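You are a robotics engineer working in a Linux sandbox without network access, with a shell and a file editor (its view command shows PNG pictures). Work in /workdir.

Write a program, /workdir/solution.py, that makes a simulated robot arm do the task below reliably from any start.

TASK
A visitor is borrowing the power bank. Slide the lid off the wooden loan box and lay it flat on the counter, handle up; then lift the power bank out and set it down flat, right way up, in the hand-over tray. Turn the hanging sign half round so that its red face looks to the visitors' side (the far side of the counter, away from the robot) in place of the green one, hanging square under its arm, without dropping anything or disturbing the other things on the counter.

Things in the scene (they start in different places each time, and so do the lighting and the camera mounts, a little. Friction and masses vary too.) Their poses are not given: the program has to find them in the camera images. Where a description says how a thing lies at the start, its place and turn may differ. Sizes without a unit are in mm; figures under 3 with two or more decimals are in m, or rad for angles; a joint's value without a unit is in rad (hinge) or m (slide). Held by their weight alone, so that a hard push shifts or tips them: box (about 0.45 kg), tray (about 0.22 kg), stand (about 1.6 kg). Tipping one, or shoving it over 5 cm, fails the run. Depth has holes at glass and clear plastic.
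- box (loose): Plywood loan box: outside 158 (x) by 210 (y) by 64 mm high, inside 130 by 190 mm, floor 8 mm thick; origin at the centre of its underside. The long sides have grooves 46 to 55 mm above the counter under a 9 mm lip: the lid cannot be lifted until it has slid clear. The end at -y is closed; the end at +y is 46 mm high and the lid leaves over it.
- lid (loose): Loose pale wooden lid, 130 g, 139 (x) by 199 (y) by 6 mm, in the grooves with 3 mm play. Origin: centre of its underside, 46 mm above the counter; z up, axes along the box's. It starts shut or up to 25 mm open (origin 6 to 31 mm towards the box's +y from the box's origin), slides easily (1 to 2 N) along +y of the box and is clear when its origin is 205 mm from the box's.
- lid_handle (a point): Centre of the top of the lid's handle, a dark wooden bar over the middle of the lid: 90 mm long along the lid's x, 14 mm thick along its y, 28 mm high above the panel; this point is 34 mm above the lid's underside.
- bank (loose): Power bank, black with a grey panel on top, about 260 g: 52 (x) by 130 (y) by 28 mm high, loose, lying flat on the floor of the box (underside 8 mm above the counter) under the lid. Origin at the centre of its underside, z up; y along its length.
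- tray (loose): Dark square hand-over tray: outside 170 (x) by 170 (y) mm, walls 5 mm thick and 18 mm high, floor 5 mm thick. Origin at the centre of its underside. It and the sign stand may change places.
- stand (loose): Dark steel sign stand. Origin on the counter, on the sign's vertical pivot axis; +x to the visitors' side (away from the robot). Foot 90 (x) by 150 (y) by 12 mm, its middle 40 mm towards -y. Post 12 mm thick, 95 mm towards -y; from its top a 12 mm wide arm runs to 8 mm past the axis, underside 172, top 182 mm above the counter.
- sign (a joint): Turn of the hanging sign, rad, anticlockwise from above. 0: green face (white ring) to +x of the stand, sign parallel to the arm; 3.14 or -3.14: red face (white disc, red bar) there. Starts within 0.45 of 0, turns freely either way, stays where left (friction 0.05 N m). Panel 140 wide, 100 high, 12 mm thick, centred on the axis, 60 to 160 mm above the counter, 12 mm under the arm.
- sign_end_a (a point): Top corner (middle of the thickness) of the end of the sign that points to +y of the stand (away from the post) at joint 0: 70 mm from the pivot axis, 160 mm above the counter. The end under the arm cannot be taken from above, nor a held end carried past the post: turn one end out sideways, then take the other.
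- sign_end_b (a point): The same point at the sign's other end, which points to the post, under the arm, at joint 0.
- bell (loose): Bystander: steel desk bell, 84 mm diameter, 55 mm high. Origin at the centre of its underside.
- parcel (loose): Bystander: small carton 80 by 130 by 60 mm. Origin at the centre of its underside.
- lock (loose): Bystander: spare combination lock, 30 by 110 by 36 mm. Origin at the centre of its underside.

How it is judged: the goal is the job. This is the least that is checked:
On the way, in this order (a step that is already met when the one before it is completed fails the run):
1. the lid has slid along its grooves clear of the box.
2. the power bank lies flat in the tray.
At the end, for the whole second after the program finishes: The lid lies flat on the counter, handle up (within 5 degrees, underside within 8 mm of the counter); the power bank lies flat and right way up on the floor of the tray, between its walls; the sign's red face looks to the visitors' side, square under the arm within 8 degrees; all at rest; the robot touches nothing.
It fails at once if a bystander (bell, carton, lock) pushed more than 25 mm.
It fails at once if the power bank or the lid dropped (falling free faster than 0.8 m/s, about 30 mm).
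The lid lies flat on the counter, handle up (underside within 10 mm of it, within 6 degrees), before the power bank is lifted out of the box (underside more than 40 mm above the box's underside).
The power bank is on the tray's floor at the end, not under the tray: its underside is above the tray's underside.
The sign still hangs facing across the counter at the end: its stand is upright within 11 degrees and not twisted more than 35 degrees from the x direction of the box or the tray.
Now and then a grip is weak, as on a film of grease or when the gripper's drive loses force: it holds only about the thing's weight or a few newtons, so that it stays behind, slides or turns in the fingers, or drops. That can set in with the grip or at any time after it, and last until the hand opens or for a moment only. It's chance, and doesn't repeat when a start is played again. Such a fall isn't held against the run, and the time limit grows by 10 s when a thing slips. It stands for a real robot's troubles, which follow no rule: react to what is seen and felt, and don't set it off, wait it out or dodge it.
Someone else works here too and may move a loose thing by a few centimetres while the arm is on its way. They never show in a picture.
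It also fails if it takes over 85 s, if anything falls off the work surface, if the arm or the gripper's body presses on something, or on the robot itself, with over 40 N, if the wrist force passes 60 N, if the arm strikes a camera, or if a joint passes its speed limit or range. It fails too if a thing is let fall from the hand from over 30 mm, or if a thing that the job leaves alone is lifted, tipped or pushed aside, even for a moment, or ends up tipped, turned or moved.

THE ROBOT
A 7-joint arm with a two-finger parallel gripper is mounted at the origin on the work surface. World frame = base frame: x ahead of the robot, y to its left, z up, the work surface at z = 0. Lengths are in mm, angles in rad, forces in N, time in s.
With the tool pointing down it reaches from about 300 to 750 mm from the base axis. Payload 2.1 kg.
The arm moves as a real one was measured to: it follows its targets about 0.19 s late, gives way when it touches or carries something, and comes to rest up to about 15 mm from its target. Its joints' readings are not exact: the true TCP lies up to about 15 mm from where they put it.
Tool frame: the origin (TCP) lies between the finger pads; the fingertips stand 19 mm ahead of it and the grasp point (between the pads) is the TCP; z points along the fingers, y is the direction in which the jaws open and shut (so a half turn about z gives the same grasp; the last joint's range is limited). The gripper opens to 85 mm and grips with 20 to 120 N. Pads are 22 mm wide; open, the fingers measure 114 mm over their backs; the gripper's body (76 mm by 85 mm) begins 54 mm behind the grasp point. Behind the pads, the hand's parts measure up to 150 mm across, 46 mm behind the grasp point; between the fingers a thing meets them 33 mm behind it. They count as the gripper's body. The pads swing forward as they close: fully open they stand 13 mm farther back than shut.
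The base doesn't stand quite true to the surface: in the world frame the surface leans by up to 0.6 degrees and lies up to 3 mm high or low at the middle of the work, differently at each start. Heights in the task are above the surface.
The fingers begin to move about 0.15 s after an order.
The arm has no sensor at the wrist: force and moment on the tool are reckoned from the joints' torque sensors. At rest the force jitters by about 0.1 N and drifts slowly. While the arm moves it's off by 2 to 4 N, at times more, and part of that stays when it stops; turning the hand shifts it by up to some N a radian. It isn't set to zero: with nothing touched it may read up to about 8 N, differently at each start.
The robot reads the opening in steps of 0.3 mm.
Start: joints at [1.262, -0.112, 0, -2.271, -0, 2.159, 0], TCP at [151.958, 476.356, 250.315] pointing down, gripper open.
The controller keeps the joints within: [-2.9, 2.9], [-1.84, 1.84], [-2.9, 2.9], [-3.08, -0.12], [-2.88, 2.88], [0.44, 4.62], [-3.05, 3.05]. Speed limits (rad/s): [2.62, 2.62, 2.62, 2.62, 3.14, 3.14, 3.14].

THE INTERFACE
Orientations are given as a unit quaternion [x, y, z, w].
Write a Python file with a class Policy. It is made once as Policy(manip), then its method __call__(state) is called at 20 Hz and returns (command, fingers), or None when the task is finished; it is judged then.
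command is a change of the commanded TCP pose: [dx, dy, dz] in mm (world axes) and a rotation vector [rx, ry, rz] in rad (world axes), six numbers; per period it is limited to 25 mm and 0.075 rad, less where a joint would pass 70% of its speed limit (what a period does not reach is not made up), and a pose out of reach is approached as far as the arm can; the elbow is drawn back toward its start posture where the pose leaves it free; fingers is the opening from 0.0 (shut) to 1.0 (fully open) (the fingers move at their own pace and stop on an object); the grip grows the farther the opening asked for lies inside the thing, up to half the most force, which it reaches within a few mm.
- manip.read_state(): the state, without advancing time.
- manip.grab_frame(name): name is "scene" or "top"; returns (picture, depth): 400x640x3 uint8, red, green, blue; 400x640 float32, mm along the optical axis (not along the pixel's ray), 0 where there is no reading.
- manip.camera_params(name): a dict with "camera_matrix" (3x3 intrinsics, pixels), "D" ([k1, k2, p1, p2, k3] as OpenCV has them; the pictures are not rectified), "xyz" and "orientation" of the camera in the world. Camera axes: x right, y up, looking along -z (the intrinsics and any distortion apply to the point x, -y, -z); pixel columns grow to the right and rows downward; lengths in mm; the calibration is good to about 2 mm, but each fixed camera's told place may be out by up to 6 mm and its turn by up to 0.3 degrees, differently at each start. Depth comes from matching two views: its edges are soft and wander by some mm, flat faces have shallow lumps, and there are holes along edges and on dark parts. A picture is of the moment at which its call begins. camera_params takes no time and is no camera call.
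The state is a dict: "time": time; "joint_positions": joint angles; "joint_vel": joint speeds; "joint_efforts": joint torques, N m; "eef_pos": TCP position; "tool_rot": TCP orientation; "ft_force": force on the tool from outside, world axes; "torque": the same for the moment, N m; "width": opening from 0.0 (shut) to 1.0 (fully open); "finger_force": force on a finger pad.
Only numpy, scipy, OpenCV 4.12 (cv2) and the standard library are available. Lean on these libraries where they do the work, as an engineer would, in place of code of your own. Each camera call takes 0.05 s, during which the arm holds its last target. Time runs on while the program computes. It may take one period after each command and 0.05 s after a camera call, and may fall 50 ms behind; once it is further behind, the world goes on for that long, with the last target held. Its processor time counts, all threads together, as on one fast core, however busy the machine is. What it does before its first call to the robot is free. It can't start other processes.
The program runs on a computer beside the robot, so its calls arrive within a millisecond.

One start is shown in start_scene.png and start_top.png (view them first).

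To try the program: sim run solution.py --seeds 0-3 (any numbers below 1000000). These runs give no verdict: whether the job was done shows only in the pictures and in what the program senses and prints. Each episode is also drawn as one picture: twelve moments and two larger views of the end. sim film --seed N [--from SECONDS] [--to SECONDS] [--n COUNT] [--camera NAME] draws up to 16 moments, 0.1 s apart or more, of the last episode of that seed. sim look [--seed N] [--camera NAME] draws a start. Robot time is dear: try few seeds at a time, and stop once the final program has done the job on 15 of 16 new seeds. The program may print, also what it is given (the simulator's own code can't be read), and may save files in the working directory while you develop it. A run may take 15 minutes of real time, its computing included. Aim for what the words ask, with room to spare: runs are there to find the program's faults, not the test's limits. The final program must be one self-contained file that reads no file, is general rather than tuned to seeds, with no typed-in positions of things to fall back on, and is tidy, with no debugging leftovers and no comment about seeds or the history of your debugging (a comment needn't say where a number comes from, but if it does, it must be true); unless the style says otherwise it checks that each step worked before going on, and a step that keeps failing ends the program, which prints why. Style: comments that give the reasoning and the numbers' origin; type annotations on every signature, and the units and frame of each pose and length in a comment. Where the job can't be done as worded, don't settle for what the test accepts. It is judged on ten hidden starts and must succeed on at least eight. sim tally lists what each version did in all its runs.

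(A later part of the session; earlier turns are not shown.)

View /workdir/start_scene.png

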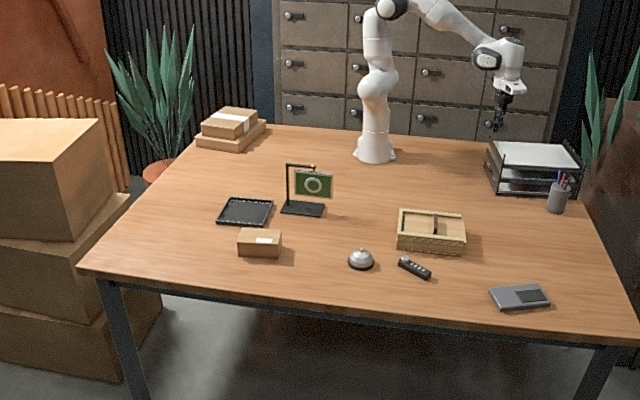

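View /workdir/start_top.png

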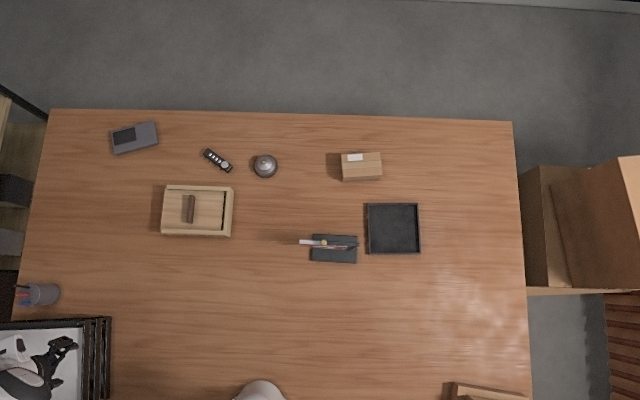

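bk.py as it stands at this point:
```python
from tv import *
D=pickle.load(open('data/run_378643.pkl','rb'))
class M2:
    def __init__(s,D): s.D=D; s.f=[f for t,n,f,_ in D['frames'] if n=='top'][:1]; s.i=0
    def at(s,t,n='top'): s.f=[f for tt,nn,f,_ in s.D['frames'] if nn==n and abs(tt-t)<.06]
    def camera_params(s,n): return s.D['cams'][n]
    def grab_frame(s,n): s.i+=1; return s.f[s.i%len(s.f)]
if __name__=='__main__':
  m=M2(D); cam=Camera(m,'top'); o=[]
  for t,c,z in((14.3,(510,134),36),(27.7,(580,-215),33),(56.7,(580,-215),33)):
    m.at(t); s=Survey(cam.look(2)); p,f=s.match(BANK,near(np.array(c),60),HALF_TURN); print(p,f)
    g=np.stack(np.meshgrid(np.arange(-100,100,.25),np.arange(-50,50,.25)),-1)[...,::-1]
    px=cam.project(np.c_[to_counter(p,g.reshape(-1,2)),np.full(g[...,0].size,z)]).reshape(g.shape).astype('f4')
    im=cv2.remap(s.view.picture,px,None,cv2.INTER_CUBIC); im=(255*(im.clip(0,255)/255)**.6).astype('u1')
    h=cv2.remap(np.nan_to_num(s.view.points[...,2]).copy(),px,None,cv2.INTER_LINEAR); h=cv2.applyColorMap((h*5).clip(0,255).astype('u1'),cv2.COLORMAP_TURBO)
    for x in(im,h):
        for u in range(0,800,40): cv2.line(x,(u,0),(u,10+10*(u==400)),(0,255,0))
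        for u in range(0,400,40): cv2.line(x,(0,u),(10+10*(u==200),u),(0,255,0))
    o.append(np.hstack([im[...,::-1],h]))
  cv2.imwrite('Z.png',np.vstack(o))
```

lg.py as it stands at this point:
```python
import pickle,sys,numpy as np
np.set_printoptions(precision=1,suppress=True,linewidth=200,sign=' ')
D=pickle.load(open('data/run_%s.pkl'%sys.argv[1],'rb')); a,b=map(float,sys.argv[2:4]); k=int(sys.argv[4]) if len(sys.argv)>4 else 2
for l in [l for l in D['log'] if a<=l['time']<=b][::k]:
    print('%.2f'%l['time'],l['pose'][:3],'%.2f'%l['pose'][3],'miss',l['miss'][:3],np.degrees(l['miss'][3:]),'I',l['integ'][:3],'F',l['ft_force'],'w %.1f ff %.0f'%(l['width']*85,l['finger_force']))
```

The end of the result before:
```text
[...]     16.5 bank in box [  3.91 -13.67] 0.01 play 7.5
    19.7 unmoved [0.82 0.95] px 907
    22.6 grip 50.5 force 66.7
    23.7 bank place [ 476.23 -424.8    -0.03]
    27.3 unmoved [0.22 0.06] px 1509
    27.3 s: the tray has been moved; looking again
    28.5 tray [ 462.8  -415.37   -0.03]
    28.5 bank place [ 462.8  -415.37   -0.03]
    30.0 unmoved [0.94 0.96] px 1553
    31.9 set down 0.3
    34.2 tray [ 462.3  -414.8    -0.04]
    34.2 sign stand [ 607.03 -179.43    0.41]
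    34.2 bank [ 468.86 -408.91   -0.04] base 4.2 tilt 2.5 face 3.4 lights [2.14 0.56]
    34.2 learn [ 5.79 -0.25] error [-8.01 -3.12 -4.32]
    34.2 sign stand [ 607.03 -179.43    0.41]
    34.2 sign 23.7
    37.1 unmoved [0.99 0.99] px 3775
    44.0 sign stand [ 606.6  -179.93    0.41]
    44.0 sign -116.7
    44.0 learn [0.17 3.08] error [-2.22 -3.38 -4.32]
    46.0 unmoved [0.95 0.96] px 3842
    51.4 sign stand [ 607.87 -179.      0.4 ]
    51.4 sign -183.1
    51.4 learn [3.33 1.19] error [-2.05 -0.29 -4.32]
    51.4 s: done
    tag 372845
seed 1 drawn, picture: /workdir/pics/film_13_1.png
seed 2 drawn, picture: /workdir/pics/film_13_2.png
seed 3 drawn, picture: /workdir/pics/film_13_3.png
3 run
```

```bash
cd /workdir; ls -la data/run*; python3 lg.py 371363 2.5 9.5 3; python3 lg.py 371363 17.5 21 3;  python3 lg.py 371363 41 45; cat > tr.py <<'E'
from bk import *
import v,dataclasses
for c in((-1,0,0),(-1,.5,0),(-1,.8,0),(-1,0,1),(-1,.5,.5)):
  print(c)
  F=Finish(.9,1,c)
  for sh in(TRAY,STAND):
    sh2=dataclasses.replace(sh,blocks=tuple(dataclasses.replace(b,finish=F) for b in sh.blocks))
    for tag in('378643','371363','372845'):
      D=pickle.load(open('data/run_%s.pkl'%tag,'rb')); m=M2(D); cam=Camera(m,'top'); R=[]
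      for t in sorted({t for t,n,_,_ in D['frames'] if n=='top'})[1:]:
        m.at(t); s=Survey(cam.look(2))
        try: R.append(s.fit(sh2,s.match(sh2,near(R[0][:2],50) if R else IN_REACH,AHEAD)))
        except StepFailed: pass
      R=np.array(R); R[:,2]*=57.3; md=np.median(R,0); print(' ',sh.name,md,' | '.join('%.1f %.1f %.1f'%tuple(r) for r in R-md))
E
python3 tr.py
```

View /workdir/pics/film_13_3.png

```text
-rw-r--r-- 1 agent agent 67108864 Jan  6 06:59 data/run_370129.pkl
-rw-r--r-- 1 agent agent 41962589 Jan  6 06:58 data/run_371363.pkl
-rw-r--r-- 1 agent agent 49210932 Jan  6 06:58 data/run_372845.pkl
-rw-r--r-- 1 agent agent 56468292 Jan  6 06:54 data/run_378643.pkl
2.54 [ 407.8  193.5  108.7] 0.22 miss [ 4.5  4.7  7.5] [ 1.1 -0.1  0.6] I [ 3.1  2.8 -3.2] F [-5.9 -0.9 -1.2] w 69.9 ff 0
2.69 [ 407.7  196.2  100.7] 0.22 miss [  4.6   2.   12.4] [ 1.1 -0.3  0.9] I [ 5.2  3.2  3.4] F [-6.3 -1.4 -1.3] w 69.9 ff 0
2.84 [ 414.4  197.9  105.7] 0.22 miss [-2.1  0.3  7.3] [ 0.6  0.3  0.9] I [ 3.   3.2  5.3] F [-6.8 -0.9 -1.9] w 69.9 ff 0
2.99 [ 418.9  198.3  110.3] 0.22 miss [-6.6 -0.1  2.7] [ 0.1  0.7  0.6] I [-0.9  3.1  5.9] F [-7.3 -1.6 -1.9] w 69.9 ff 0
3.14 [ 418.7  199.1  112.1] 0.23 miss [-6.4 -0.9  0.9] [-0.1  0.7  0.3] I [-3.6  2.6  6.2] F [-6.5 -1.2 -1.7] w 69.9 ff 0
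3.29 [ 416.6  200.   112.6] 0.23 miss [-4.3 -1.8  0.4] [-0.   0.4  0.1] I [-5.2  1.5  6.3] F [-5.4 -1.5 -1.3] w 69.9 ff 0
3.44 [ 415.2  200.2  112.9] 0.23 miss [-3.  -2.   0.1] [ 0.   0.2  0. ] I [-6.4  0.6  6.3] F [-5.7 -1.3 -0.9] w 69.9 ff 0
3.64 [ 415.   199.2  113.3] 0.23 miss [-2.7 -1.  -0.9] [ 0.   0.1  0. ] I [-7.6  0.4  5.8] F [-5.  -0.7 -1.2] w 69.9 ff 0
3.79 [ 413.2  198.5  111.9] 0.23 miss [-0.9 -0.3 -3.5] [ 0.  -0.2  0. ] I [-7.9  0.3  4. ] F [-4.9  0.1 -1.1] w 69.9 ff 0
3.94 [ 408.2  197.3  107.7] 0.23 miss [ 4.1  0.9 -7.9] [-0.  -0.7 -0. ] I [-5.4  0.8  0.1] F [-4.8 -0.3  0.5] w 69.9 ff 0
4.09 [ 406.6  197.2   99.1] 0.23 miss [ 5.7  1.  -9.2] [-0.2 -0.5 -0.1] I [-2.6  1.3 -4.4] F [-5.9 -0.1 -0.3] w 69.9 ff 0
4.24 [ 407.5  197.1   87. ] 0.23 miss [ 4.8  1.1 -4.4] [-0.2 -0.3 -0.1] I [-0.7  1.8 -5.5] F [-5.6 -1.  -0.4] w 69.9 ff 0
4.39 [ 407.8  196.3   76.4] 0.23 miss [ 4.5  1.9  1.9] [ 0.1 -0.3 -0. ] I [ 1.3  2.8 -3.5] F [-6.8 -0.8 -0.8] w 69.9 ff 0
4.54 [ 408.1  196.1   71.3] 0.23 miss [ 4.1  2.1  3.9] [ 0.1 -0.2 -0. ] I [ 3.2  3.8 -1.5] F [-6.6 -1.8 -1.1] w 69.9 ff 0
4.69 [ 409.5  196.8   70.7] 0.23 miss [ 2.8  1.4  1.6] [ 0.  -0.1  0. ] I [ 4.2  4.3 -1.3] F [-7.1 -2.  -0.9] w 69.9 ff 0
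4.84 [ 411.2  197.7   70.5] 0.23 miss [ 1.1  0.5 -1.3] [-0.1  0.1  0. ] I [ 4.5  4.4 -2.3] F [-6.9 -1.9 -0.5] w 69.9 ff 0
4.99 [ 412.  198.   63.] 0.23 miss [ 0.  0.  0.] [-0.1  0.1 -0. ] I [ 4.4  4.4 -2.4] F [-11.8  -5.   15.2] w 69.9 ff 9
5.14 [ 412.9  198.4   63.3] 0.23 miss [-1.  -0.4  0.2] [-0.2  0.2  0. ] I [ 3.7  4.1 -2.2] F [-7.1 -2.5  1.1] w 69.9 ff 0
5.29 [ 413.2  198.6   63.5] 0.23 miss [-1.3 -0.5  3.3] [-0.2  0.2  0. ] I [ 3.2  3.9 -0.4] F [-6.9 -2.2 -0.4] w 69.9 ff 0
5.44 [ 415.2  200.    65. ] 0.23 miss [-3.2 -2.   7.1] [-0.3  0.4  0. ] I [ 1.4  2.8  3.6] F [-6.8 -2.7 -0.3] w 69.9 ff 0
5.59 [ 416.1  200.9   67.6] 0.23 miss [-4.1 -2.9  7. ] [-0.4  0.3 -0. ] I [-0.8  1.3  6.8] F [-6.5 -2.3 -1. ] w 69.9 ff 0
5.74 [ 415.1  200.6   71.4] 0.23 miss [-3.1 -2.6  3.6] [-0.4  0.1  0. ] I [-1.9  0.2  7.8] F [-6.4 -2.2 -0.8] w 49.5 ff 0
5.89 [ 414.7  200.2   74.8] 0.23 miss [-2.7 -2.1  0.2] [-0.5 -0.1  0.1] I [-3.1 -0.8  7.3] F [-6.3 -2.8 -1.6] w 27.1 ff 0
6.04 [ 414.6  200.1   76.8] 0.23 miss [-2.6 -2.1 -1.8] [-0.5 -0.1  0.1] I [-4.3 -1.7  6.4] F [-6.3 -2.7 -0.8] w 12.7 ff 59
6.19 [ 413.8  200.4   76.9] 0.23 miss [-1.9 -2.3 -1.9] [-0.5 -0.2  0.1] I [-5.1 -2.8  5.4] F [-6.2 -2.5 -1. ] w 12.7 ff 59
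6.34 [ 413.4  200.2   76.6] 0.24 miss [-1.5 -1.9 -1.6] [-0.3 -0.2 -0.2] I [-5.7 -3.7  4.8] F [-6.7 -1.8 -0.2] w 12.7 ff 59
6.49 [ 412.8  200.5   76.3] 0.24 miss [-1.6  0.7 -1.3] [-0.2 -0.2 -0.5] I [-6.3 -3.1  4.3] F [-5.7 -3.1 -0.1] w 12.7 ff 59
6.64 [ 410.1  205.8   76.2] 0.24 miss [-0.9  4.  -1.2] [-0.1 -0.1 -0.4] I [-6.7 -1.   3.8] F [-4.7 -3.3  0.2] w 12.7 ff 59
6.79 [ 404.8  216.3   76.2] 0.24 miss [ 1.5  5.4 -1.2] [-0.1 -0.1 -0.4] I [-5.9  1.2  3.4] F [-2.7 -3.3 -1.2] w 12.7 ff 59
6.94 [ 399.2  229.2   76.9] 0.24 miss [ 4.2  5.  -1.9] [-0.1 -0.  -0.3] I [-3.9  3.2  2.6] F [-2.1 -2.4 -1.7] w 12.7 ff 58
7.09 [ 395.5  243.8   77.9] 0.24 miss [ 5.   2.8 -2.9] [-0.3  0.2 -0.2] I [-1.8  4.1  1.3] F [-3.1 -3.6 -1.8] w 12.7 ff 58
7.24 [ 392.6  257.7   77.1] 0.23 miss [ 4.9  1.3 -2.1] [-0.3  0.2 -0.1] I [ 0.1  4.4  0.5] F [-4.6 -3.9 -1.8] w 12.7 ff 58
7.39 [ 390.9  270.1   75.8] 0.23 miss [ 3.7  1.3 -0.8] [-0.1  0.   0. ] I [ 1.5  4.9  0.4] F [-5.4 -4.8  0.1] w 12.7 ff 59
7.54 [ 390.1  282.4   75.9] 0.23 miss [ 1.5  1.4 -0.9] [-0.1 -0.   0.2] I [ 1.8  5.5 -0.1] F [-6.3 -3.7 -0.4] w 12.7 ff 59
7.69 [ 388.6  295.2   75.8] 0.23 miss [ 0.   1.  -0.8] [-0.1  0.   0.2] I [ 1.7  5.9 -0.4] F [-4.6 -3.9 -0.3] w 12.7 ff 59
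7.84 [ 386.2  308.2   75.8] 0.23 miss [-0.4  0.3 -0.8] [-0.1  0.   0.1] I [ 1.5  6.  -0.7] F [-4.3 -3.5  0.6] w 12.7 ff 59
7.99 [ 383.3  320.5   75.8] 0.23 miss [-0.1 -1.  -0.8] [-0.1 -0.   0. ] I [ 1.5  5.3 -1. ] F [-3.3 -4.5  1.6] w 12.7 ff 59
8.14 [ 381.7  328.2   75.6] 0.23 miss [-0.  -2.6 -0.6] [-0.  0. -0.] I [ 1.5  3.8 -1.3] F [-3.8 -3.8  2.5] w 12.7 ff 59
8.29 [ 381.8  330.    75.6] 0.23 miss [-1.1 -0.3 -0.6] [ 0.  -0.   0.1] I [ 0.9  3.9 -1.6] F [-4.1 -4.6  2.4] w 12.7 ff 59
8.44 [ 380.9  334.6   75.6] 0.23 miss [-2.2  3.8 -0.6] [ 0.  -0.   0.1] I [-0.1  6.  -1.8] F [-4.  -4.6  1. ] w 12.7 ff 59
8.59 [ 376.8  346.8   75.6] 0.23 miss [-1.   3.5 -0.6] [ 0. -0.  0.] I [-0.4  7.5 -2. ] F [-4.4 -4.1  1.3] w 12.7 ff 59
8.74 [ 371.6  362.2   75.5] 0.23 miss [ 1.4  0.4 -0.5] [-0.  -0.1 -0.1] I [ 0.4  7.2 -2.2] F [-4.5 -3.7  0.7] w 12.7 ff 59
8.89 [ 367.6  376.    75. ] 0.24 miss [ 2.3 -0.9 -0. ] [ 0.  -0.1 -0.1] I [ 1.4  6.6 -2.2] F [-5.5 -2.9 -0.2] w 12.7 ff 59
9.04 [ 364.6  387.6   72.5] 0.23 miss [ 2.5 -0.1  2.5] [ 0.1 -0.3 -0.1] I [ 2.5  6.7 -1. ] F [-5.1 -3.2 -2.1] w 12.7 ff 59
9.19 [ 362.9  399.1   71.4] 0.23 miss [ 1.2  0.7  3.6] [ 0.1 -0.3 -0. ] I [ 2.8  7.2  0.7] F [-4.6 -4.1 -0.9] w 12.7 ff 59
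9.34 [ 361.3  410.8   72.3] 0.23 miss [ 0.3 -0.7  2.5] [ 0.1 -0.2 -0. ] I [ 2.8  6.7  1.7] F [-5.2 -2.5 -1.4] w 12.7 ff 59
17.50 [ 400.9  156.9  116.1] 1.80 miss [14.5  7.7 -2.2] [-0.1 -0.  -0. ] I [ 0.5  0.7 -5.7] F [ 2.8  0.5 -0.5] w 70.9 ff 0
17.65 [ 403.2  159.3   98.6] 1.81 miss [ 12.2   5.3   7.2] [ 0.6 -0.2 -0.5] I [ 5.5  2.7 -0.2] F [ 0.9  0.6 -0.9] w 70.9 ff 0
17.80 [ 410.9  162.9   98.4] 1.81 miss [ 4.5  1.7  6.6] [ 0.5  0.1 -0.4] I [ 6.4  2.8  2.3] F [ 0.5  2.  -0.5] w 70.9 ff 0
18.00 [ 420.3  164.9  104.8] 1.80 miss [-5.  -0.3  0.2] [-0.   1.  -0.1] I [ 2.7  2.4  1.2] F [ 0.4  1.6 -0.5] w 70.9 ff 0
18.15 [ 420.6  164.6  105. ] 1.80 miss [-5.3  0.1 -1. ] [-0.1  0.9 -0. ] I [ 0.5  2.7  0.9] F [ 0.7  1.3 -0.5] w 70.9 ff 0
18.30 [ 418.9  165.4  103.4] 1.80 miss [-3.5 -0.8 -3.4] [-0.1  0.6 -0. ] I [-0.6  2.2 -0.9] F [ 1.9  0.6  0.6] w 70.9 ff 0
18.45 [ 416.   165.5   97.7] 1.80 miss [-0.6 -0.9 -4.6] [ 0.  -0.1 -0. ] I [-0.6  1.7 -3.2] F [ 1.   0.7  1.5] w 70.9 ff 0
18.60 [ 413.6  164.6   89.2] 1.80 miss [ 1.8  0.1 -3.6] [ 0.2 -0.8 -0. ] I [ 0.7  2.  -4.5] F [ 1.3  0.7  0.7] w 70.9 ff 0
18.75 [ 415.   164.6   80. ] 1.80 miss [ 0.4  0.1 -1.8] [ 0.2 -0.6 -0. ] I [ 0.6  2.  -5.1] F [ 2.1 -0.2  0.7] w 70.9 ff 0
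18.90 [ 416.1  164.8   70.7] 1.80 miss [-0.7 -0.2 -0. ] [ 0.1 -0.4 -0. ] I [ 0.   1.8 -4.9] F [ 2.1 -0.7  0.9] w 70.9 ff 0
19.05 [ 415.9  165.    62.3] 1.80 miss [-0.5 -0.3  0.9] [ 0.1 -0.3 -0. ] I [-0.1  1.7 -4.3] F [ 2.3 -1.2  0.4] w 70.9 ff 0
19.20 [ 415.7  165.    55. ] 1.80 miss [-0.3 -0.3  0.6] [ 0.  -0.2 -0. ] I [-0.2  1.5 -4.1] F [ 2.1 -1.1  1.3] w 70.9 ff 0
19.35 [ 415.6  164.9   48.2] 1.80 miss [-0.2 -0.2 -0.1] [-0.  -0.1 -0. ] I [-0.3  1.4 -4.3] F [ 3.1 -0.7  0.7] w 70.9 ff 0
19.50 [ 415.4  164.7   41.2] 1.80 miss [-0.1 -0.1 -0.3] [-0. -0. -0.] I [-0.3  1.4 -4.5] F [ 2.7 -1.3  1. ] w 70.9 ff 0
19.65 [ 414.9  164.4   34.3] 1.80 miss [ 0.5  0.2  1.1] [ 0.  -0.1 -0. ] I [ 0.   1.5 -3.7] F [ 2.2 -0.7  0.6] w 70.9 ff 0
19.80 [ 414.2  164.1   30.4] 1.80 miss [ 1.2  0.5  3. ] [ 0.  -0.1 -0. ] I [ 0.7  1.8 -1.9] F [ 1.9 -1.2  0.1] w 70.9 ff 0
19.95 [ 414.7  164.4   30.4] 1.80 miss [ 0.7  0.2  2.8] [-0. -0.  0.] I [ 1.   1.9 -0.8] F [-16.9  -8.7  57.9] w 50.8 ff 50
20.10 [ 415.2  164.7   31.2] 1.80 miss [ 0.2 -0.   2. ] [-0.1  0.1  0. ] I [ 0.7  1.7 -0.4] F [ 1.3 -1.3 -3.8] w 50.5 ff 66
20.25 [ 415.   164.6   30.8] 1.80 miss [ 0.4  0.1  2.7] [-0.1 -0.   0. ] I [ 1.1  1.8  1.2] F [ 1.5 -1.4  0.2] w 50.5 ff 67
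20.40 [ 415.1  164.6   30.9] 1.80 miss [ 0.3  0.   5.8] [-0.2  0.   0.1] I [ 1.2  1.8  3.7] F [ 1.6 -1.3 -2.9] w 50.5 ff 67
20.55 [ 415.9  165.2   33.6] 1.80 miss [-0.6 -0.5 12.5] [-0.3  0.2  0. ] I [ 0.9  1.6  9.3] F [ 1.8 -1.6 -4.9] w 50.5 ff 66
20.70 [ 416.4  166.5   45. ] 1.80 miss [-1.1 -1.9 14. ] [-0.4 -0.   0. ] I [  0.4   0.8  15.3] F [ 1.5 -2.1 -4. ] w 50.5 ff 66
20.85 [ 417.5  168.2   64.6] 1.80 miss [-2.1 -3.6  7.9] [-0.7 -0.2  0. ] I [-0.5 -0.8 17.8] F [ 1.3 -1.5 -5.1] w 50.5 ff 66
21.00 [ 417.9  168.2   85.5] 1.81 miss [-2.5 -3.5  0.5] [-0.9 -0.1 -0.3] I [-1.6 -2.3 17.1] F [ 2.5  0.3 -4.4] w 50.5 ff 66
41.02 [ 485.8 -213.4  221. ] -0.33 miss [ 1.6 -0.9 -1.2] [ 0.2  0.3  0.1] I [ 2.4  1.5  4.9] F [-7.9  0.4 -0.7] w 0.0 ff 0
41.12 [ 486.2 -213.2  221.3] -0.32 miss [ 1.3 -1.1 -2.6] [ 0.2  0.4  0.1] I [ 2.7  1.2  3.9] F [-7.8  0.4 -0.9] w 0.0 ff 0
41.22 [ 486.1 -213.1  220.8] -0.32 miss [ 1.3 -1.2 -5.4] [ 0.1  0.3  0. ] I [ 3.1  0.8  1.9] F [-7.5  0.2 -0.1] w 0.0 ff 0
41.32 [ 486.1 -213.3  218. ] -0.32 miss [ 1.3 -1.  -8. ] [ 0.   0.2  0. ] I [ 3.5  0.6 -0.9] F [-7.7  1.   1.2] w 0.0 ff 0
41.42 [ 487.3 -214.1  212.2] -0.32 miss [ 0.1 -0.2 -8.8] [ 0.   0.1 -0. ] I [ 3.3  0.7 -3.6] F [-8.5  0.2  2.2] w 0.0 ff 0
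41.52 [ 488.7 -214.8  203.1] -0.32 miss [-1.2  0.5 -6.7] [-0.   0.1 -0. ] I [ 2.7  1.  -5. ] F [-7.7  0.5  2.2] w 0.0 ff 0
41.62 [ 489.2 -215.1  192.3] -0.32 miss [-1.8  0.8 -2.9] [-0.  -0.1 -0. ] I [ 2.1  1.3 -5. ] F [-8.1  0.5  1.1] w 0.0 ff 0
41.72 [ 489.2 -215.   181.8] -0.32 miss [-1.7  0.7  0.6] [-0.1 -0.2 -0. ] I [ 1.6  1.4 -4.1] F [-8.4 -0.3  1.3] w 0.0 ff 0
41.82 [ 488.9 -214.9  173. ] -0.32 miss [-1.4  0.5  2.4] [-0.1 -0.2 -0. ] I [ 1.3  1.5 -3.1] F [-7.9 -1.3  2.1] w 0.0 ff 0
41.92 [ 488.6 -214.7  166.2] -0.32 miss [-1.2  0.4  2.6] [-0.1 -0.2 -0. ] I [ 1.   1.6 -2.4] F [-7.7 -0.5  1.6] w 0.0 ff 0
42.02 [ 488.3 -214.6  161.2] -0.32 miss [-0.8  0.3  2.3] [-0.1 -0.2 -0. ] I [ 0.8  1.7 -1.8] F [-7.3  0.3  1.3] w 0.0 ff 0
42.12 [ 487.9 -214.6  158.3] -0.32 miss [-0.4  0.4  2.1] [-0.1 -0.1 -0. ] I [ 0.8  1.8 -1.2] F [-6.9 -0.3  1.3] w 0.0 ff 0
42.22 [ 487.9 -214.2  157.5] -0.32 miss [-0.1  0.9  1.8] [-0.1 -0.1 -0. ] I [ 0.8  2.2 -0.7] F [-7.5 -0.5  1.5] w 0.0 ff 0
42.32 [ 488.8 -212.8  157.5] -0.32 miss [-0.2  1.9  1.5] [-0.1 -0.  -0.2] I [ 0.7  3.  -0.4] F [-7.5 -0.9  1.2] w 0.0 ff 0
42.42 [ 490.4 -209.4  157.5] -0.31 miss [-0.5  2.6  1.5] [-0.1  0.  -0.8] I [ 0.5  3.9  0.1] F [-8.  -1.   0.4] w 0.0 ff 0
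42.52 [ 492.3 -204.9  157.4] -0.32 miss [-1.   3.   1.6] [-0.2  0.  -1.5] I [ 0.1  4.8  0.6] F [-8.6 -1.8  0.3] w -0.0 ff 1
42.62 [ 493.4 -201.   156.9] -0.37 miss [-0.9  4.4  2.1] [-0.3  0.  -1.8] I [-0.2  6.3  1.3] F [-9.4 -1.2  0.5] w -0.0 ff 1
42.72 [ 494.4 -196.4  156.3] -0.45 miss [-0.9  5.2  2.7] [-0.4 -0.1 -1.6] I [-0.4  8.1  2.2] F [-9.8 -2.1 -0.2] w -0.0 ff 1
42.82 [ 496.  -190.3  156.3] -0.55 miss [-1.1  4.4  2.7] [-0.4 -0.1 -1.5] I [-0.7  9.2  3. ] F [-9.6 -3.2 -1.7] w -0.0 ff 1
42.92 [ 498.6 -183.1  156.4] -0.65 miss [-1.9  2.4  2.6] [-0.3  0.1 -1.3] I [-1.5  9.4  3.6] F [-9.7 -1.4 -1.7] w -0.0 ff 1
43.02 [ 501.1 -176.   156.7] -0.76 miss [-2.3  0.2  2.3] [-0.3  0.2 -1. ] I [-2.3  8.9  4.3] F [-10.1  -0.9  -0.9] w -0.0 ff 1
43.12 [ 503.4 -169.7  157.2] -0.86 miss [-1.8 -1.4  1.8] [-0.3  0.2 -0.6] I [-2.6  8.3  4.7] F [-10.2   0.2  -1. ] w -0.0 ff 1
43.22 [ 505.3 -164.6  157.7] -0.97 miss [-0.5 -2.1  1.3] [-0.3  0.3 -0.3] I [-2.5  7.6  4.9] F [-10.2   1.8  -1.2] w -0.0 ff 0
43.32 [ 506.9 -160.2  157.8] -1.08 miss [ 1.5 -2.4  1.2] [-0.3  0.3 -0.1] I [-1.6  6.8  5.3] F [-9.6  1.6 -0.7] w -0.0 ff 0
43.42 [ 508.2 -156.2  157.8] -1.17 miss [ 3.7 -3.   1.2] [-0.3  0.3  0.3] I [ 0.   5.8  5.7] F [-8.4  2.1 -0.6] w -0.0 ff 0
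43.52 [ 509.6 -152.9  158.1] -1.24 miss [ 4.8 -4.1  0.9] [-0.3  0.3  0.6] I [ 1.8  4.2  5.9] F [-7.7  2.7 -1.4] w -0.0 ff 0
43.62 [ 511.1 -151.2  158.9] -1.28 miss [ 4.7 -4.6  0.1] [-0.3  0.4  0.6] I [ 3.1  2.7  5.7] F [-8.2  3.7 -2.4] w -0.0 ff 0
43.72 [ 512.2 -150.7  159.7] -1.32 miss [ 4.1 -4.2 -0.7] [-0.2  0.5  0.7] I [ 4.2  1.6  5.3] F [-8.2  3.6 -2.7] w -0.0 ff 0
43.82 [ 513.2 -150.5  160.5] -1.37 miss [ 3.3 -3.4 -1.5] [-0.2  0.6  0.8] I [ 5.   0.7  4.7] F [-7.3  3.9 -2. ] w -0.0 ff 0
43.92 [ 514.3 -150.4  161.1] -1.40 miss [ 2.4 -2.8 -2.1] [-0.2  0.7  0.7] I [ 5.5 -0.   3.9] F [-8.3  3.8 -1.3] w -0.0 ff 0
44.02 [ 515.6 -150.5  161.3] -1.41 miss [ 1.6 -2.4 -2.3] [-0.1  0.7  0.6] I [ 5.8 -0.7  3.1] F [-8.8  4.3 -0.5] w -0.0 ff 0
44.12 [ 517.1 -150.7  161.2] -1.42 miss [ 1.1 -1.9 -2.2] [-0.2  0.6  0.7] I [ 6.1 -1.2  2.5] F [-8.9  4.4  0.2] w -0.0 ff 0
44.22 [ 518.7 -151.1  160.9] -1.42 miss [ 0.7 -1.3 -1.9] [-0.2  0.5  0.7] I [ 6.2 -1.5  2. ] F [-8.8  4.7  0.3] w -0.0 ff 0
44.32 [ 520.5 -151.4  160.4] -1.42 miss [ 0.1 -0.9 -1.4] [-0.2  0.4  0.7] I [ 6.1 -1.6  1.7] F [-8.7  4.8 -0.2] w -0.0 ff 0
44.42 [ 522.3 -151.4  160. ] -1.42 miss [-1.1 -0.7 -1. ] [-0.3  0.3  0.6] I [ 5.6 -1.8  1.5] F [-9.4  5.   0.3] w -0.0 ff 0
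44.52 [ 523.  -151.5  159.4] -1.41 miss [-4.  -1.  -0.4] [-0.2  0.2  0.5] I [ 3.6 -2.2  1.5] F [-8.   4.6 -0.6] w -0.0 ff 0
44.62 [ 522.8 -151.9  159.3] -1.41 miss [-7.7 -1.3 -0.3] [-0.1  0.2  0.4] I [ 0.3 -2.7  1.5] F [-7.6  4.5 -0.7] w 0.0 ff 0
44.72 [ 522.6 -152.1  159.2] -1.41 miss [-9.6 -1.4  0.2] [-0.   0.1  0.4] I [-3.  -3.1  1.6] F [-7.4  4.7 -1. ] w 0.0 ff 0
44.82 [ 521.7 -152.5  158.9] -1.41 miss [-9.1 -1.1  3.1] [-0.  -0.   0.3] I [-4.9 -3.3  2.8] F [-6.6  4.7 -1.3] w 0.0 ff 0
44.92 [ 520.  -153.   160.2] -1.41 miss [-7.3 -0.6  8.6] [-0.  -0.3  0.4] I [-6.2 -3.3  5.4] F [-6.3  4.  -2.2] w 0.0 ff 0
(-1, 0, 0)
  tray [ 581.8  -204.13   -1.15] 0.0 -0.3 0.1 | -3.3 0.2 -0.3 | -3.3 0.1 -0.1 | 0.0 0.2 0.0 | 0.1 0.1 0.1 | 0.0 -0.1 0.0 | 0.0 -0.1 0.0 | 0.2 -0.1 0.1
  tray [ 419.67 -518.93   -2.57] 0.1 4.4 0.4 | 0.7 -4.4 -0.2 | 0.7 -4.4 -0.2 | -0.5 4.7 -0.0 | -0.1 -4.5 0.0 | -0.4 4.7 0.2
  tray [ 467.63 -415.37   -1.66] 8.6 -9.4 0.0 | 8.6 -9.4 0.0 | 8.6 -9.4 0.0 | -4.8 0.0 0.1 | -5.3 0.6 -0.9 | 0.0 10.5 1.1 | -1.4 9.8 2.7
  sign stand [ 434.22 -389.62    7.79] -0.2 -0.6 0.2 | -0.1 -0.3 -0.0 | -0.1 -0.5 0.0 | 0.0 -0.1 0.5 | -0.0 0.5 0.4 | 1.5 0.6 -0.6 | 1.4 0.1 -0.9 | 0.9 0.2 -0.5
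  sign stand [ 546.43 -200.77    9.57] -0.1 -0.1 -0.1 | 0.0 0.1 0.0 | 0.0 0.1 -0.3 | 0.1 -0.3 0.0 | 0.5 0.2 -0.0 | -0.0 -0.4 0.4
  sign stand [ 607.1  -179.43   23.55] -0.3 0.2 0.2 | 0.1 -0.1 -0.1 | 0.0 -0.1 0.2 | 0.0 0.3 -0.3 | -0.1 0.0 0.0 | -0.5 -0.5 0.0 | 0.8 0.4 -0.7
(-1, 0.5, 0)
  tray [ 581.8  -204.05   -1.15] 0.1 -0.2 0.1 | -3.3 0.4 -0.3 | -3.3 0.2 -0.1 | 0.0 0.2 0.0 | 0.1 0.2 0.1 | 0.0 -0.1 0.0 | 0.0 -0.2 0.0 | 0.2 -0.1 0.1
  tray [ 419.72 -514.55   -2.14] -0.1 0.0 0.0 | 0.6 -0.3 0.0 | 0.6 -0.3 0.0 | -0.6 0.3 -0.5 | 0.1 -0.0 0.0 | -0.4 0.3 -0.2
  tray [ 466.43 -415.23   -1.6 ] 10.3 -9.8 -0.1 | 10.3 -9.8 -0.1 | 10.2 -9.9 0.1 | -3.4 0.0 0.0 | -3.9 0.6 -0.9 | 0.0 10.1 0.2 | -0.1 9.4 2.7
  sign stand [ 434.25 -390.02    7.88] -0.2 -0.1 0.3 | -0.4 -0.1 0.1 | 0.1 -0.2 -0.3 | -0.4 -0.1 0.2 | -0.1 0.3 0.4 | 1.2 1.1 -0.3 | 1.4 0.1 -0.8 | 0.4 0.2 -0.1
  sign stand [ 546.57 -200.73    9.43] -0.3 -0.1 0.1 | 0.1 0.4 -0.1 | 0.1 0.4 -0.1 | -0.4 -0.3 0.5 | 0.9 0.1 -0.3 | -0.1 -0.4 0.3
  sign stand [ 607.27 -179.3    23.23] 0.0 -0.1 0.1 | 0.2 -0.2 -0.1 | -0.2 0.1 0.1 | -0.0 0.3 0.0 | -0.1 -0.2 0.1 | 0.0 0.0 -0.1 | 0.6 0.1 -0.3
(-1, 0.8, 0)
  tray [ 581.9 -203.9   -1.2] 0.0 -0.3 -0.1 | 0.0 0.0 -0.3 | 0.0 0.0 -0.1 | 0.0 0.0 0.0 | 0.0 0.0 0.0 | 0.0 -0.1 0.0 | 0.0 -0.1 0.0 | 0.1 0.0 0.1
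  tray [ 419.53 -514.8    -2.31] -0.1 0.1 0.1 | 0.1 -0.1 0.0 | 0.1 -0.1 0.0 | -0.4 0.4 -0.3 | 0.1 -0.1 0.2 | -0.4 0.6 -0.1
  tray [ 465.87 -412.1    -1.72] 11.0 -13.2 0.1 | 11.0 -13.2 0.1 | 11.0 -13.2 0.1 | -2.5 0.0 0.0 | -2.7 0.0 -0.2 | 0.0 2.5 -1.8 | -0.9 1.8 -1.4
  sign stand [ 434.35 -389.73    7.88] -0.0 -0.0 0.1 | -0.0 -0.4 0.1 | 0.0 -0.2 -0.1 | -0.4 -0.0 0.1 | -0.2 0.1 0.4 | 1.5 1.0 -0.5 | 1.2 0.0 -0.5 | 0.4 0.4 -0.2
  sign stand [ 546.72 -201.32    9.54] -0.5 0.1 -0.1 | 0.1 0.1 0.5 | -0.2 -0.1 -0.1 | -0.3 -0.1 0.5 | 0.9 0.8 -0.7 | 0.6 -0.0 0.1
  sign stand [ 607.33 -179.3    23.23] -0.1 -0.1 0.1 | 0.2 0.0 -0.0 | -0.3 0.1 0.3 | 0.0 -0.0 0.0 | 0.1 -0.2 -0.1 | -0.0 0.3 0.0 | 0.9 0.4 -0.6
(-1, 0, 1)
  tray [ 582.   -202.55   -1.32] 0.0 -1.3 0.0 | 0.0 1.5 -0.1 | 0.0 1.4 0.0 | 0.0 1.5 0.0 | 0.0 1.4 0.0 | 0.0 -1.3 0.0 | 0.0 -1.3 0.0 | 0.0 -1.3 0.0
  tray [ 418.73 -515.9    -2.88] 0.0 0.0 0.0 | 0.0 0.0 0.0 | 0.1 -0.2 0.0 | 0.3 1.3 0.3 | 0.0 0.0 0.0 | 0.0 0.0 0.0
  tray [ 466.33 -408.67   -2.18] 12.2 -20.6 0.0 | 11.9 -20.5 -0.1 | 12.2 -20.6 0.0 | -0.2 0.2 0.5 | -0.6 0.6 -0.1 | 0.0 0.0 0.5 | 0.0 0.2 0.5
  sign stand [ 434.83 -389.8     8.31] 0.0 -0.1 -0.1 | 0.0 0.0 0.1 | -0.2 -0.0 0.1 | -0.5 -0.0 0.1 | 0.1 -0.4 -0.1 | -0.2 0.2 0.2 | 1.5 0.4 -0.9 | 0.5 0.5 -0.5
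  sign stand [ 549.07 -201.18    9.2 ] -0.3 -0.1 0.0 | 0.1 0.0 -0.2 | -0.1 -0.2 -0.0 | -0.4 -0.3 0.2 | 0.8 0.2 0.1 | 1.0 0.5 -0.3
  sign stand [ 610.   -178.47   22.19] 0.1 0.2 0.0 | 0.0 -0.4 -0.1 | -0.3 0.2 0.2 | -0.3 -0.0 0.0 | -0.2 0.1 -0.1 | 0.0 0.0 0.2 | 0.3 -0.0 0.2
(-1, 0.5, 0.5)
  tray [ 582.   -202.6    -1.32] 0.0 -1.3 0.0 | 0.0 1.3 0.0 | 0.1 1.3 0.0 | 0.0 1.5 0.0 | 0.0 1.4 0.0 | 0.0 -1.3 0.0 | 0.0 -1.3 0.0 | 0.0 -1.3 0.0
  tray [ 418.73 -515.9    -2.88] 0.0 0.0 0.0 | 0.0 0.0 0.0 | 0.0 -0.2 0.0 | 0.3 1.3 0.3 | -0.1 0.0 -0.1 | 0.0 0.0 0.0
  tray [ 466.33 -408.67   -2.02] 12.0 -20.5 -0.2 | 11.9 -20.5 -0.3 | 12.2 -20.6 -0.2 | -0.2 0.2 0.3 | -0.3 0.2 0.0 | 0.0 0.0 0.3 | 0.0 0.2 0.3
  sign stand [ 434.92 -389.8     8.17] -0.8 -0.2 0.4 | 0.2 -0.1 -0.1 | -0.4 -0.2 0.2 | -0.4 0.1 0.2 | -0.2 -0.4 0.1 | 0.3 0.5 -0.2 | 1.9 0.2 -1.0 | 0.3 0.4 -0.2
  sign stand [ 549.37 -201.12    8.97] 0.0 -0.2 -0.1 | 0.0 0.3 0.0 | -0.0 -0.0 -0.1 | -1.1 -0.1 1.0 | 0.5 0.2 0.3 | 0.8 0.0 0.0
  sign stand [ 610.43 -178.33   21.68] -0.2 0.0 0.0 | 0.0 0.0 -0.1 | 0.0 0.0 0.1 | 0.0 0.0 -0.3 | -0.5 -0.3 0.4 | -0.4 -0.2 0.7 | 1.0 0.2 -0.2
```

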